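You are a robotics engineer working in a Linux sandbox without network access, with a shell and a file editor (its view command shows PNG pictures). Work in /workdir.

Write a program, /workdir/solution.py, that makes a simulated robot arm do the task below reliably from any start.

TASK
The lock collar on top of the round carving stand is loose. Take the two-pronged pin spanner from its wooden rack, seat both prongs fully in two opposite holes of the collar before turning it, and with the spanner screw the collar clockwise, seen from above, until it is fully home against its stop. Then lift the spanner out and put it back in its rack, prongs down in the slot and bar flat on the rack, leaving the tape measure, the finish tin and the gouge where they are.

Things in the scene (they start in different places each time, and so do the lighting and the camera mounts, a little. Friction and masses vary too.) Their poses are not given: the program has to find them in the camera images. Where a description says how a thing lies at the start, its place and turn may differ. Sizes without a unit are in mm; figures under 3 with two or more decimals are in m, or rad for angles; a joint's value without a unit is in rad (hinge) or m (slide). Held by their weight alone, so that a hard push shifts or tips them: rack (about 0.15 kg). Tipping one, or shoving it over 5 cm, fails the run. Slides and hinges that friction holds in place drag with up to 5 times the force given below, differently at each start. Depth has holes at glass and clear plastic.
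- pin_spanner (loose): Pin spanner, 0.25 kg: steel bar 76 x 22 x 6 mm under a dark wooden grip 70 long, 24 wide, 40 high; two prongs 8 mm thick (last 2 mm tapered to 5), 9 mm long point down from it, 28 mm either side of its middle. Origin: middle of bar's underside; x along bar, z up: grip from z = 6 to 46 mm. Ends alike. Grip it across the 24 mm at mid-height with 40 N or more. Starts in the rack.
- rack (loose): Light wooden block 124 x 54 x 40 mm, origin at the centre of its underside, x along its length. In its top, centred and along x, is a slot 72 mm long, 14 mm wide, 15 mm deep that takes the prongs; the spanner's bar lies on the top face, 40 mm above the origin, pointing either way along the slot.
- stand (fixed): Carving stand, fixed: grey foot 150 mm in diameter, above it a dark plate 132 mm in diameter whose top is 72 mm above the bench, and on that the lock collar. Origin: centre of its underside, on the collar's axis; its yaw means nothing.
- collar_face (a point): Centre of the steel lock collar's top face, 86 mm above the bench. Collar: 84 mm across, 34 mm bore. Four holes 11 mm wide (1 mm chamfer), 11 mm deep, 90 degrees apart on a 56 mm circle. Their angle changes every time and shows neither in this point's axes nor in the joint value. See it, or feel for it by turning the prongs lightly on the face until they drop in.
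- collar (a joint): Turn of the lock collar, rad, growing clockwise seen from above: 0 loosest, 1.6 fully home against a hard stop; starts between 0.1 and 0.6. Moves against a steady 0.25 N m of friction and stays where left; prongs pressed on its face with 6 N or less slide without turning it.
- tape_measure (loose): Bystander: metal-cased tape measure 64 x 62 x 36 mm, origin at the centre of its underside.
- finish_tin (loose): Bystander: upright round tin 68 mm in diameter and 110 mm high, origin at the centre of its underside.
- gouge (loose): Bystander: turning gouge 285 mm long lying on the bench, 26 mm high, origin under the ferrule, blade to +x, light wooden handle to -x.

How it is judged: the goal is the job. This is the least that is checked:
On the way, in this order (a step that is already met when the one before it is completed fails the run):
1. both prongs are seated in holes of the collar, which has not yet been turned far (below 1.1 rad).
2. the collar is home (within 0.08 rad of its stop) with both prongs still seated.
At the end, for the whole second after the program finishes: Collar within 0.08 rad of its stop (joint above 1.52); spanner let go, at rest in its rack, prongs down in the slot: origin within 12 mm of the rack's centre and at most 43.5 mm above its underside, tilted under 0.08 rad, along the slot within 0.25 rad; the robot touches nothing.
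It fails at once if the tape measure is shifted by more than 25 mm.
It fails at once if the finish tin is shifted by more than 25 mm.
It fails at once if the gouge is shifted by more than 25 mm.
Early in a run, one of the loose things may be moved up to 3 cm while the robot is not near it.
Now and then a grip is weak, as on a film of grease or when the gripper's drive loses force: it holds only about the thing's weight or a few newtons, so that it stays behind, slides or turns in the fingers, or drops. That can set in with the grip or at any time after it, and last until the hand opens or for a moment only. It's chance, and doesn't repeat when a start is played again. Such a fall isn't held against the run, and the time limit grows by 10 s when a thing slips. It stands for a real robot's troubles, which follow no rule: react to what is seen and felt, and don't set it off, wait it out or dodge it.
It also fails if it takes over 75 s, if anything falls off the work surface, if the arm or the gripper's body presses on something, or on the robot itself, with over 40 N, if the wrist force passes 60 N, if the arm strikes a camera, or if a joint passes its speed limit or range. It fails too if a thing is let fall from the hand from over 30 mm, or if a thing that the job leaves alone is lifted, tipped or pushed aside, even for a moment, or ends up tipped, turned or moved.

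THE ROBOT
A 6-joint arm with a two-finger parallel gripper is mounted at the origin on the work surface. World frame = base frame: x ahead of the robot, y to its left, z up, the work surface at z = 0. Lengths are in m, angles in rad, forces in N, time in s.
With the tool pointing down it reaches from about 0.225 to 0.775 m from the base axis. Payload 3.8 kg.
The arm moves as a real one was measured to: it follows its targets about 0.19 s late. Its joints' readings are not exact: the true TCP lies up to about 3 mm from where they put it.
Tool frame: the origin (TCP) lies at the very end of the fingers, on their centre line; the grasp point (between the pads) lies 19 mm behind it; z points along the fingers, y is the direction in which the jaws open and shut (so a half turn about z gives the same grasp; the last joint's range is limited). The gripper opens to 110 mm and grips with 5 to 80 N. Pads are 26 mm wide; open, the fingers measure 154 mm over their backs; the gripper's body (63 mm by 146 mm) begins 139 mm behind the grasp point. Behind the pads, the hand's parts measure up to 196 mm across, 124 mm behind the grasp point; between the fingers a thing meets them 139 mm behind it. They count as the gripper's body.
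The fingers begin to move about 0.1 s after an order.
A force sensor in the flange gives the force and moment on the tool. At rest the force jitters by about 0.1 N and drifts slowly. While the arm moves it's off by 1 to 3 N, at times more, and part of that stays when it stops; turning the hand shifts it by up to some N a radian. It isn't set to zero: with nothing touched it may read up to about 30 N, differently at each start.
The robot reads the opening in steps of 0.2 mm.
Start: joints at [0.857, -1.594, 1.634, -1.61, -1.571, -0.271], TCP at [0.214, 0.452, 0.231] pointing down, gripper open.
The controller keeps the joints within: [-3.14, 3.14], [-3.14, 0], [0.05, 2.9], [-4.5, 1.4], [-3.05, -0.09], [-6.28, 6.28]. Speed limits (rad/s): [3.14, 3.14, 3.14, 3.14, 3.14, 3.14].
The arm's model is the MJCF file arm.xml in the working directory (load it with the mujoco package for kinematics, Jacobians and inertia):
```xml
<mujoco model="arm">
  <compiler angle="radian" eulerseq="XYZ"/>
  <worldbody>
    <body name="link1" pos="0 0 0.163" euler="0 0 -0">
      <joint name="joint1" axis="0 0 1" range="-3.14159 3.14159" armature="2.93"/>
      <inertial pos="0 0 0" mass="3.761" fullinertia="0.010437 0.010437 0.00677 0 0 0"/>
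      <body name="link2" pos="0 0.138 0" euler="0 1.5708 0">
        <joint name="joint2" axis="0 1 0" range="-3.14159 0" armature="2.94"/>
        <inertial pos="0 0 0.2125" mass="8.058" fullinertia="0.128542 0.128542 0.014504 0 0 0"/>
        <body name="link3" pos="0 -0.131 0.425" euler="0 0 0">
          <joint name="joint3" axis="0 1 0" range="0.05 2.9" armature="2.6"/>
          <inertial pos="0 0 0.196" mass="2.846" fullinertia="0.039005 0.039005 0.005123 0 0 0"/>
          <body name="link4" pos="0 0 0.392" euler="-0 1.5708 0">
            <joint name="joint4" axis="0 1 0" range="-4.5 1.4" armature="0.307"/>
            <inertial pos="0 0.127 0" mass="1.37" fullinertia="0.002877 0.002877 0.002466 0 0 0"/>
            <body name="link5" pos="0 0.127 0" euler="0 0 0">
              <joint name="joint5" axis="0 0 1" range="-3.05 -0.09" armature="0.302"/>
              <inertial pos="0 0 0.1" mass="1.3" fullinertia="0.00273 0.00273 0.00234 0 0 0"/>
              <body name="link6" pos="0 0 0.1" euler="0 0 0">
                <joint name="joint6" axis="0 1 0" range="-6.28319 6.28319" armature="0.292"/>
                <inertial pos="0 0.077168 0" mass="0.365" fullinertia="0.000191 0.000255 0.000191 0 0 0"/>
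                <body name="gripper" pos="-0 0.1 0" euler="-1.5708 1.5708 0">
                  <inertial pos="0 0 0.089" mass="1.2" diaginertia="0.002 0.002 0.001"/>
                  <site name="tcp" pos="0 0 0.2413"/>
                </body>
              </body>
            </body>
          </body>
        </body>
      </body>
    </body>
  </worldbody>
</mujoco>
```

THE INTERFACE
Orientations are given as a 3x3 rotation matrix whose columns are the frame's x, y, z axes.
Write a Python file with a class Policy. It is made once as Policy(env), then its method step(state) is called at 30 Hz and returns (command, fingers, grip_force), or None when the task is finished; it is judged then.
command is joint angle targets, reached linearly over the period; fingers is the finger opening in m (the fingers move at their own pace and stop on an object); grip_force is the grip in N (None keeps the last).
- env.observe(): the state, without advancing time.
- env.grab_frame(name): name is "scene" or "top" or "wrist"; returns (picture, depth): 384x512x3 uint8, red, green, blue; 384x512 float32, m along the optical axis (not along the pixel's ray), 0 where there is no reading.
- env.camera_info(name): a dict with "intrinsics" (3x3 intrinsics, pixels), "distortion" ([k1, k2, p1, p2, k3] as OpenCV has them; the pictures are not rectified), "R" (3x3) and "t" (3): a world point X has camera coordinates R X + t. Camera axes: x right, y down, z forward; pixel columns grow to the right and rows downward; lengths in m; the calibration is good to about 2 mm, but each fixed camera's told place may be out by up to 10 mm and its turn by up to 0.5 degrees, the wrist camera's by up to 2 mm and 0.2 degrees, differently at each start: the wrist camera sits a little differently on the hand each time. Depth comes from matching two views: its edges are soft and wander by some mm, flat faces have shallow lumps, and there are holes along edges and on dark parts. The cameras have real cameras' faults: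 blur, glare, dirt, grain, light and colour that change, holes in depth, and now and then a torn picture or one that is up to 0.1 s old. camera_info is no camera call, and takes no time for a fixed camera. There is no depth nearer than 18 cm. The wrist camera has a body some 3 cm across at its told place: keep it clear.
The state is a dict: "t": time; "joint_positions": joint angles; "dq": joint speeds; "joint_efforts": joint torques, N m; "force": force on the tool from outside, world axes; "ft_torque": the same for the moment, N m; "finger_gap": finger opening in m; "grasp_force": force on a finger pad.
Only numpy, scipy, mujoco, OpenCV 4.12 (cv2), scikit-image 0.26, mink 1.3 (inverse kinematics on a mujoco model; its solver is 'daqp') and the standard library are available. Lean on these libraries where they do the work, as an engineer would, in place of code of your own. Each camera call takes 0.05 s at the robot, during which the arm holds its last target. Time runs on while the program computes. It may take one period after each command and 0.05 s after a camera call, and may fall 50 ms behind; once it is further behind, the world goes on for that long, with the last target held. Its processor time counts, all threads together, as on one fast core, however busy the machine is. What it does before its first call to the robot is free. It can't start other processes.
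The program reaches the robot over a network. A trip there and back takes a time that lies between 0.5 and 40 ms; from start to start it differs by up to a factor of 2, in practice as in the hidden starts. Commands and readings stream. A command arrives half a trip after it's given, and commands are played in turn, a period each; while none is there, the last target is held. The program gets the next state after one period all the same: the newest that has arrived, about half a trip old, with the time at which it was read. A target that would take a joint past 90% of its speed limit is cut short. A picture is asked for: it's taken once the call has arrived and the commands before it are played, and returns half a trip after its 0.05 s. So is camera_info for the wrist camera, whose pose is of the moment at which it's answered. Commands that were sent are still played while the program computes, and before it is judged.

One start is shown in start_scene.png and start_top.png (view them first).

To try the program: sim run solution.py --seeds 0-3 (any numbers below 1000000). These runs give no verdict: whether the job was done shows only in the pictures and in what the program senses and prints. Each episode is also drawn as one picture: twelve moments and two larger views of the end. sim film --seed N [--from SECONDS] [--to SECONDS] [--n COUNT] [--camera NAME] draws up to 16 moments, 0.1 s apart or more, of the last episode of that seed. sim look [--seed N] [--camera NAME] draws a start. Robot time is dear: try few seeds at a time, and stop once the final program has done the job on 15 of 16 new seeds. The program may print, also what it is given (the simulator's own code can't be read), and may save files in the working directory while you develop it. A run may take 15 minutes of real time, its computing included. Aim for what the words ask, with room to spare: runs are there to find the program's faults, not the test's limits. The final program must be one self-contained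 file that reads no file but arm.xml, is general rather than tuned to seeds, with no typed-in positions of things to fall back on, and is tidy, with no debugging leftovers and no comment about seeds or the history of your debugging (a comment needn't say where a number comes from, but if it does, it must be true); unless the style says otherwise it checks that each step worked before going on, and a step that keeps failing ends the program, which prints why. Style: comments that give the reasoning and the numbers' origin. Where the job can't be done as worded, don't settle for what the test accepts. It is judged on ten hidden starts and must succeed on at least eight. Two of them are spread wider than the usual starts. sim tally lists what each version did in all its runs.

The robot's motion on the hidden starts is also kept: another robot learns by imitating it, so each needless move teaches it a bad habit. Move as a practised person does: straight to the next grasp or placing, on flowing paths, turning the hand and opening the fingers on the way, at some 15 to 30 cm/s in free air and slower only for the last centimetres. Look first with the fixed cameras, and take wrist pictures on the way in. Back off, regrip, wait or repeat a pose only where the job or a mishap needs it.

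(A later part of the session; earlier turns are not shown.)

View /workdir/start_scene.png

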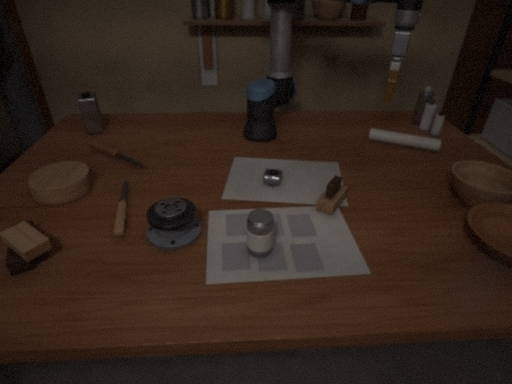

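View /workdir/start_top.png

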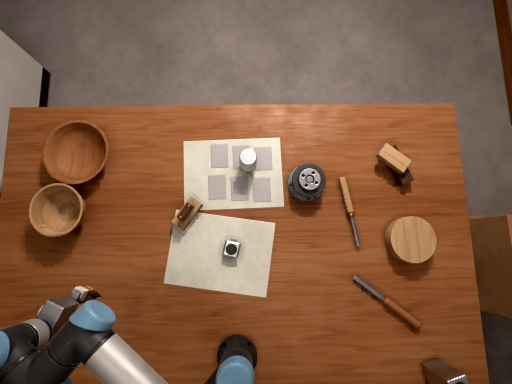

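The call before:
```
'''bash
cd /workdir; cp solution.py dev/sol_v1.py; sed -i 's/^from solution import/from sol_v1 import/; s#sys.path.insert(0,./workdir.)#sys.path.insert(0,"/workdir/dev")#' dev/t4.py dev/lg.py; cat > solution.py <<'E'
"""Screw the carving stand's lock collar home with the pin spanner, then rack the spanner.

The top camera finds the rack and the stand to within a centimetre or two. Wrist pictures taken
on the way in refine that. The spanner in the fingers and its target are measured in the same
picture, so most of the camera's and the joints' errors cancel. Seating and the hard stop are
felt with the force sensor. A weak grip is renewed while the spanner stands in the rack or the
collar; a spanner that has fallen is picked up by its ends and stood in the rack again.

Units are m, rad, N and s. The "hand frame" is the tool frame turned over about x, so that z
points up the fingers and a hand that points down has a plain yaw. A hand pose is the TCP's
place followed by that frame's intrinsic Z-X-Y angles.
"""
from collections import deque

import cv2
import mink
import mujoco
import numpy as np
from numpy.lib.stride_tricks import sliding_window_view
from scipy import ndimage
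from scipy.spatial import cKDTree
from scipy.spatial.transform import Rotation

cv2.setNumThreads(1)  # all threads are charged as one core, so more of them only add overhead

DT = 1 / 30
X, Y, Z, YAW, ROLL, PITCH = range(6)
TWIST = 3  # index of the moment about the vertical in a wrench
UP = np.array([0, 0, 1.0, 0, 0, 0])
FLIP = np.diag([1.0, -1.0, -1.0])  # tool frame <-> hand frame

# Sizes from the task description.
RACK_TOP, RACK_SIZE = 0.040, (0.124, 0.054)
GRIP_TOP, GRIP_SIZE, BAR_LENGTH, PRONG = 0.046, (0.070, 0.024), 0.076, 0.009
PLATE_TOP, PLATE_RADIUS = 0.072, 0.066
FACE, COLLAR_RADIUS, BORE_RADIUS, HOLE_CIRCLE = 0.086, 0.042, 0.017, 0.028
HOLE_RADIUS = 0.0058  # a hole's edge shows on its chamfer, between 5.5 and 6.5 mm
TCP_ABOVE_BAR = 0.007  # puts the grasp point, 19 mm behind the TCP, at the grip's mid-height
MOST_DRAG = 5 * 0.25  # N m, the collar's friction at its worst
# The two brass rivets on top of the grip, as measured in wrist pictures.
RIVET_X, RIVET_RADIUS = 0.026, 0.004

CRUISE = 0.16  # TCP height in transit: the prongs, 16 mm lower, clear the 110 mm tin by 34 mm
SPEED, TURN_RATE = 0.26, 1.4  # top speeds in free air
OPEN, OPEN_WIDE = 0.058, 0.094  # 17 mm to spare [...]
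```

```text
2 (array([-0.0009,  0.001 ,  0.0361]), 0.002960078207506262, 0.6357949) 0.020067453384399414
3 (array([-0.001 , -0.0006,  0.0389]), 0.0037560595650870145, 0.6120573) 0.013224601745605469
4 None 0.003512144088745117
  face [0.5208 0.0578 0.0577] [ 0.0213 -0.0287  0.9994] (0.06842961883544922, 0.022910167694091797)
  face [0.5205 0.0573 0.0574] [ 0.0161 -0.0916  0.9957] (0.06774082183837891, 0.022768835067749023)
  face [0.5207 0.0574 0.0572] [ 0.0045 -0.0398  0.9992] (0.06758119201660157, 0.022652912139892577)
  face [0.5208 0.0647 0.0566] [-0.12   0.696  0.708] (0.06738817596435547, 0.01646310806274414)
  face [ 0.5502 -0.0181  0.0708] [-0.1469  0.4719  0.8693] (0.05220137023925781, 0.014611202239990234)
  face [0.4682 0.2421 0.0399] [ 0.0052 -0.0134  0.9999] (0.1194341049194336, 0.056226367950439456)
  face [0.5225 0.2366 0.0381] [ 0.7102 -0.0811  0.6993] (0.05569952392578125, 0.01564449405670166)
  face [ 0.6129 -0.0856  0.0742] [-0.027   0.019   0.9995] (0.009000000000000001, 0.007)
  face [ 0.5165 -0.0755  0.0708] [-0.4293 -0.0414  0.9022] (0.018000000000000002, 0.016)
  face [ 0.6115 -0.0473  0.0708] [-0.0831  0.3268  0.9415] (0.02561444854736328, 0.019922346115112306)
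  face [0.4661 0.2426 0.0398] [-0.0007 -0.0101  0.9999] (0.12344941711425782, 0.05595891571044922)
  face [ 0.5698 -0.0233  0.071 ] [0.3904 0.1487 0.9086] (0.030056222915649414, 0.017389135360717775)
  face [ 0.6069 -0.1172  0.0705] [0.3904 0.1487 0.9086] (0.016071182250976562, 0.01552174186706543)
  face [ 0.3657  0.3064 -0.0002] [0.2018 0.626  0.7533] (0.04226326751708984, 0.019856592178344727)
  face [0.4658 0.2426 0.0398] [-0.0064 -0.017   0.9998] (0.12422662353515625, 0.05608544158935547)
  face [0.4653 0.2425 0.0395] [ 0.0047 -0.0181  0.9998] (0.12179254150390625, 0.056219593048095706)
0.2500748634338379 (array([0.5208, 0.0578, 0.0577]), array([[ 0.9884,  0.1501, -0.0213],
       [ 0.1507, -0.9882,  0.0287],
       [-0.0167, -0.0316, -0.9994]]))
5 None 0.0038557052612304688
  face [0.5252 0.0167 0.0243] [0.0499 0.0612 0.9969] (0.06439875793457031, 0.04516857147216797)
  face [0.5237 0.0152 0.0229] [-0.0003  0.0196  0.9998] (0.06837764739990235, 0.04555362319946289)
  face [0.5224 0.0154 0.023 ] [-0.0291  0.0564  0.998 ] (0.07021253204345704, 0.045615779876708985)
  face [0.5309 0.001  0.0232] [ 0.1597 -0.341   0.9264] (0.06574151611328125, 0.019432012557983398)
  face [0.5232 0.0161 0.0234] [-0.0151  0.083   0.9964] (0.06793028259277344, 0.045095577239990234)
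  face [0.5277 0.0262 0.0228] [0.0048 0.668  0.7442] (0.056, 0.015)
  face [0.5237 0.0147 0.0229] [ 0.0013 -0.0048  1.    ] (0.06842367553710937, 0.0460629997253418)
  face [ 0.5708 -0.0132  0.0721] [0.0247 0.4233 0.9056] (0.0332305908203125, 0.010997856140136719)
  face [0.5226 0.0032 0.0227] [-0.0954  0.7944  0.5998] (0.05655426025390625, 0.012986828804016113)
  face [0.523  0.0152 0.0227] [-0.0114  0.0201  0.9997] (0.06887089538574219, 0.04651021194458008)
  face [ 0.5725 -0.064   0.0832] [-0.0727 -0.1069  0.9916] (0.07145299530029298, 0.061520572662353515)
  face [ 0.5488 -0.127   0.0747] [-0.0727 -0.1069  0.9916] (0.012, 0.012)
  face [ 0.5698 -0.0211  0.0708] [ 0.5764 -0.087   0.8126] (0.025911764144897462, 0.014038450241088867)
  face [ 0.539  -0.0965  0.0846] [ 0.5764 -0.087   0.8126] (0.012649109840393066, 0.011067971229553223)
  face [ 0.6146 -0.0962  0.0711] [-0.3646 -0.4939  0.7894] (0.02023857307434082, 0.01960611915588379)
  face [ 0.5733 -0.0609  0.0835] [-0.0996 -0.1866  0.9774] (0.06314939498901367, 0.06138434982299805)
  face [ 0.432  -0.0175  0.0002] [-0.2959 -0.0927  0.9507] (0.05282437133789063, 0.0260662956237793)
  face [ 0.5937 -0.0136  0.0146] [ 0.827  -0.072   0.5576] (0.014, 0.008)
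  face [ 0.5443 -0.1274  0.0709] [-0.2254 -0.0628  0.9722] (0.03364885330200195, 0.01504001808166504)
  face [ 0.5995 -0.0907  0.0867] [ 0.5166 -0.2849  0.8074] (0.016249887466430666, 0.009943960189819336)
  face [0.4633 0.2249 0.0407] [-0.0315 -0.353   0.9351] (0.12188054656982422, 0.018206932067871093)
  face [0.4677 0.2433 0.0399] [ 0.0082 -0.0066  0.9999] (0.1175838851928711, 0.05683988189697266)
  face [0.4683 0.2439 0.0394] [-0.0041 -0.0061  1.    ] (0.11730392456054688, 0.056914573669433595)
  face [0.457  0.2672 0.0402] [-0.0782 -0.6737  0.7349] (0.016, 0.009000000000000001)
  face [0.4626 0.2518 0.0267] [-0.0782 -0.6737  0.7349] (0.06654376983642578, 0.010773754119873047)
  face [0.4642 0.2454 0.0388] [-0.0035  0.0519  0.9986] (0.1258952407836914, 0.05817229080200195)
  face [0.4429 0.2686 0.04  ] [-0.0373 -0.6381  0.769 ] (0.011384199142456055, 0.007905693531036376)
  face [0.4585 0.2675 0.0398] [-0.0373 -0.6381  0.769 ] (0.016, 0.009000000000000001)
  face [0.477  0.2658 0.0393] [-0.0373 -0.6381  0.769 ] (0.015297059059143067, 0.00843299388885498)
  face [0.4613 0.2518 0.0269] [-0.0373 -0.6381  0.769 ] (0.06548385620117188, 0.010287232398986816)
  face [0.3973 0.2252 0.0018] [-0.0373 -0.6381  0.769 ] (0.013000000000000001, 0.01)
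0.260394811630249 (array([0.5143, 0.0365, 0.0116]), array([[ 0.8926,  0.0499,  0.448 ],
       [ 0.445 ,  0.0612, -0.8934],
       [-0.072 ,  0.9969,  0.0324]]))
6 None 0.004527091979980469
  face [0.532  0.0201 0.0246] [0.0839 0.0676 0.9942] (0.046957427978515626, 0.04516857147216797)
  face [0.5229 0.0149 0.0232] [-0.0051  0.0371  0.9993] (0.06886139678955078, 0.045579097747802735)
  face [0.5191 0.021  0.0239] [-0.1031  0.1765  0.9789] (0.06891769409179688, 0.032819751739501954)
  face [0.5232 0.0148 0.0229] [-0.0061  0.0184  0.9998] (0.06866224670410156, 0.045149288177490234)
  face [ 0.5275 -0.1147  0.0716] [0.0081 0.003  1.    ] (0.009000000000000001, 0.009000000000000001)
  face [0.5231 0.0149 0.0232] [-0.0153  0.0498  0.9986] (0.06867552185058594, 0.04512517166137695)
  face [0.52   0.0008 0.0227] [-0.1272  0.8007  0.5854] (0.05099019622802734, 0.013728130340576173)
  face [0.5231 0.0146 0.023 ] [-0.0037  0.0097  0.9999] (0.068220458984375, 0.045152755737304685)
  face [ 0.5603 -0.0739  0.0849] [ 0.0072 -0.0059  1.    ] (0.015205260276794435, 0.010733125686645507)
  face [ 0.6013 -0.1166  0.0708] [-0.1036 -0.2347  0.9665] (0.035685062408447266, 0.018113693237304686)
  face [ 0.5592 -0.076   0.085 ] [ 0.0157 -0.0094  0.9998] (0.011, 0.009000000000000001)
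  face [ 0.6192 -0.0828  0.0709] [-0.2056 -0.6161  0.7604] (0.021333972930908204, 0.02058976745605469)
  face [0.5222 0.0153 0.0233] [-0.5332  0.5103  0.6748] (0.07046373748779297, 0.015294060707092286)
  face [ 0.6005 -0.0757  0.085 ] [0.5029 0.0277 0.8639] (0.04, 0.016)
  face [ 0.5895 -0.0263  0.071 ] [ 0.3321 -0.0594  0.9414] (0.02980036735534668, 0.026129308700561522)
  face [ 0.6077 -0.0413  0.0708] [-0.1568  0.3307  0.9306] (0.022807889938354493, 0.021466251373291015)
  face [0.468  0.244  0.0398] [ 0.0047 -0.0034  1.    ] (0.1190727767944336, 0.05682826232910156)
  face [0.4682 0.2486 0.0268] [-0.2619  0.1555  0.9525] (0.01960611915588379, 0.01011928653717041)
  face [ 0.5481  0.282  -0.0003] [0.0308 0.5756 0.8172] (0.04992301559448242, 0.02435133934020996)
  face [0.4636 0.2261 0.0403] [-0.0379 -0.2835  0.9582] (0.12416159057617188, 0.02126820755004883)
  face [ 0.3951  0.3097 -0.0039] [0.0205 0.4506 0.8925] (0.009000000000000001, 0.005)
  face [ 0.4161  0.3078 -0.0034] [0.0205 0.4506 0.8925] (0.013000000000000001, 0.009000000000000001)
  face [ 0.547   0.2617 -0.0004] [0.1475 0.6404 0.7537] (0.043107688903808596, 0.023433691024780275)
  face [0.4649 0.2447 0.0395] [-0.0063  0.0142  0.9999] (0.12478645324707031, 0.05713536834716797)
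0.2122347354888916 (array([0.512 , 0.0346, 0.0104]), array([[ 0.8799, -0.0051,  0.4751],
       [ 0.4749,  0.0371, -0.8793],
       [-0.0132,  0.9993,  0.0351]]))
```

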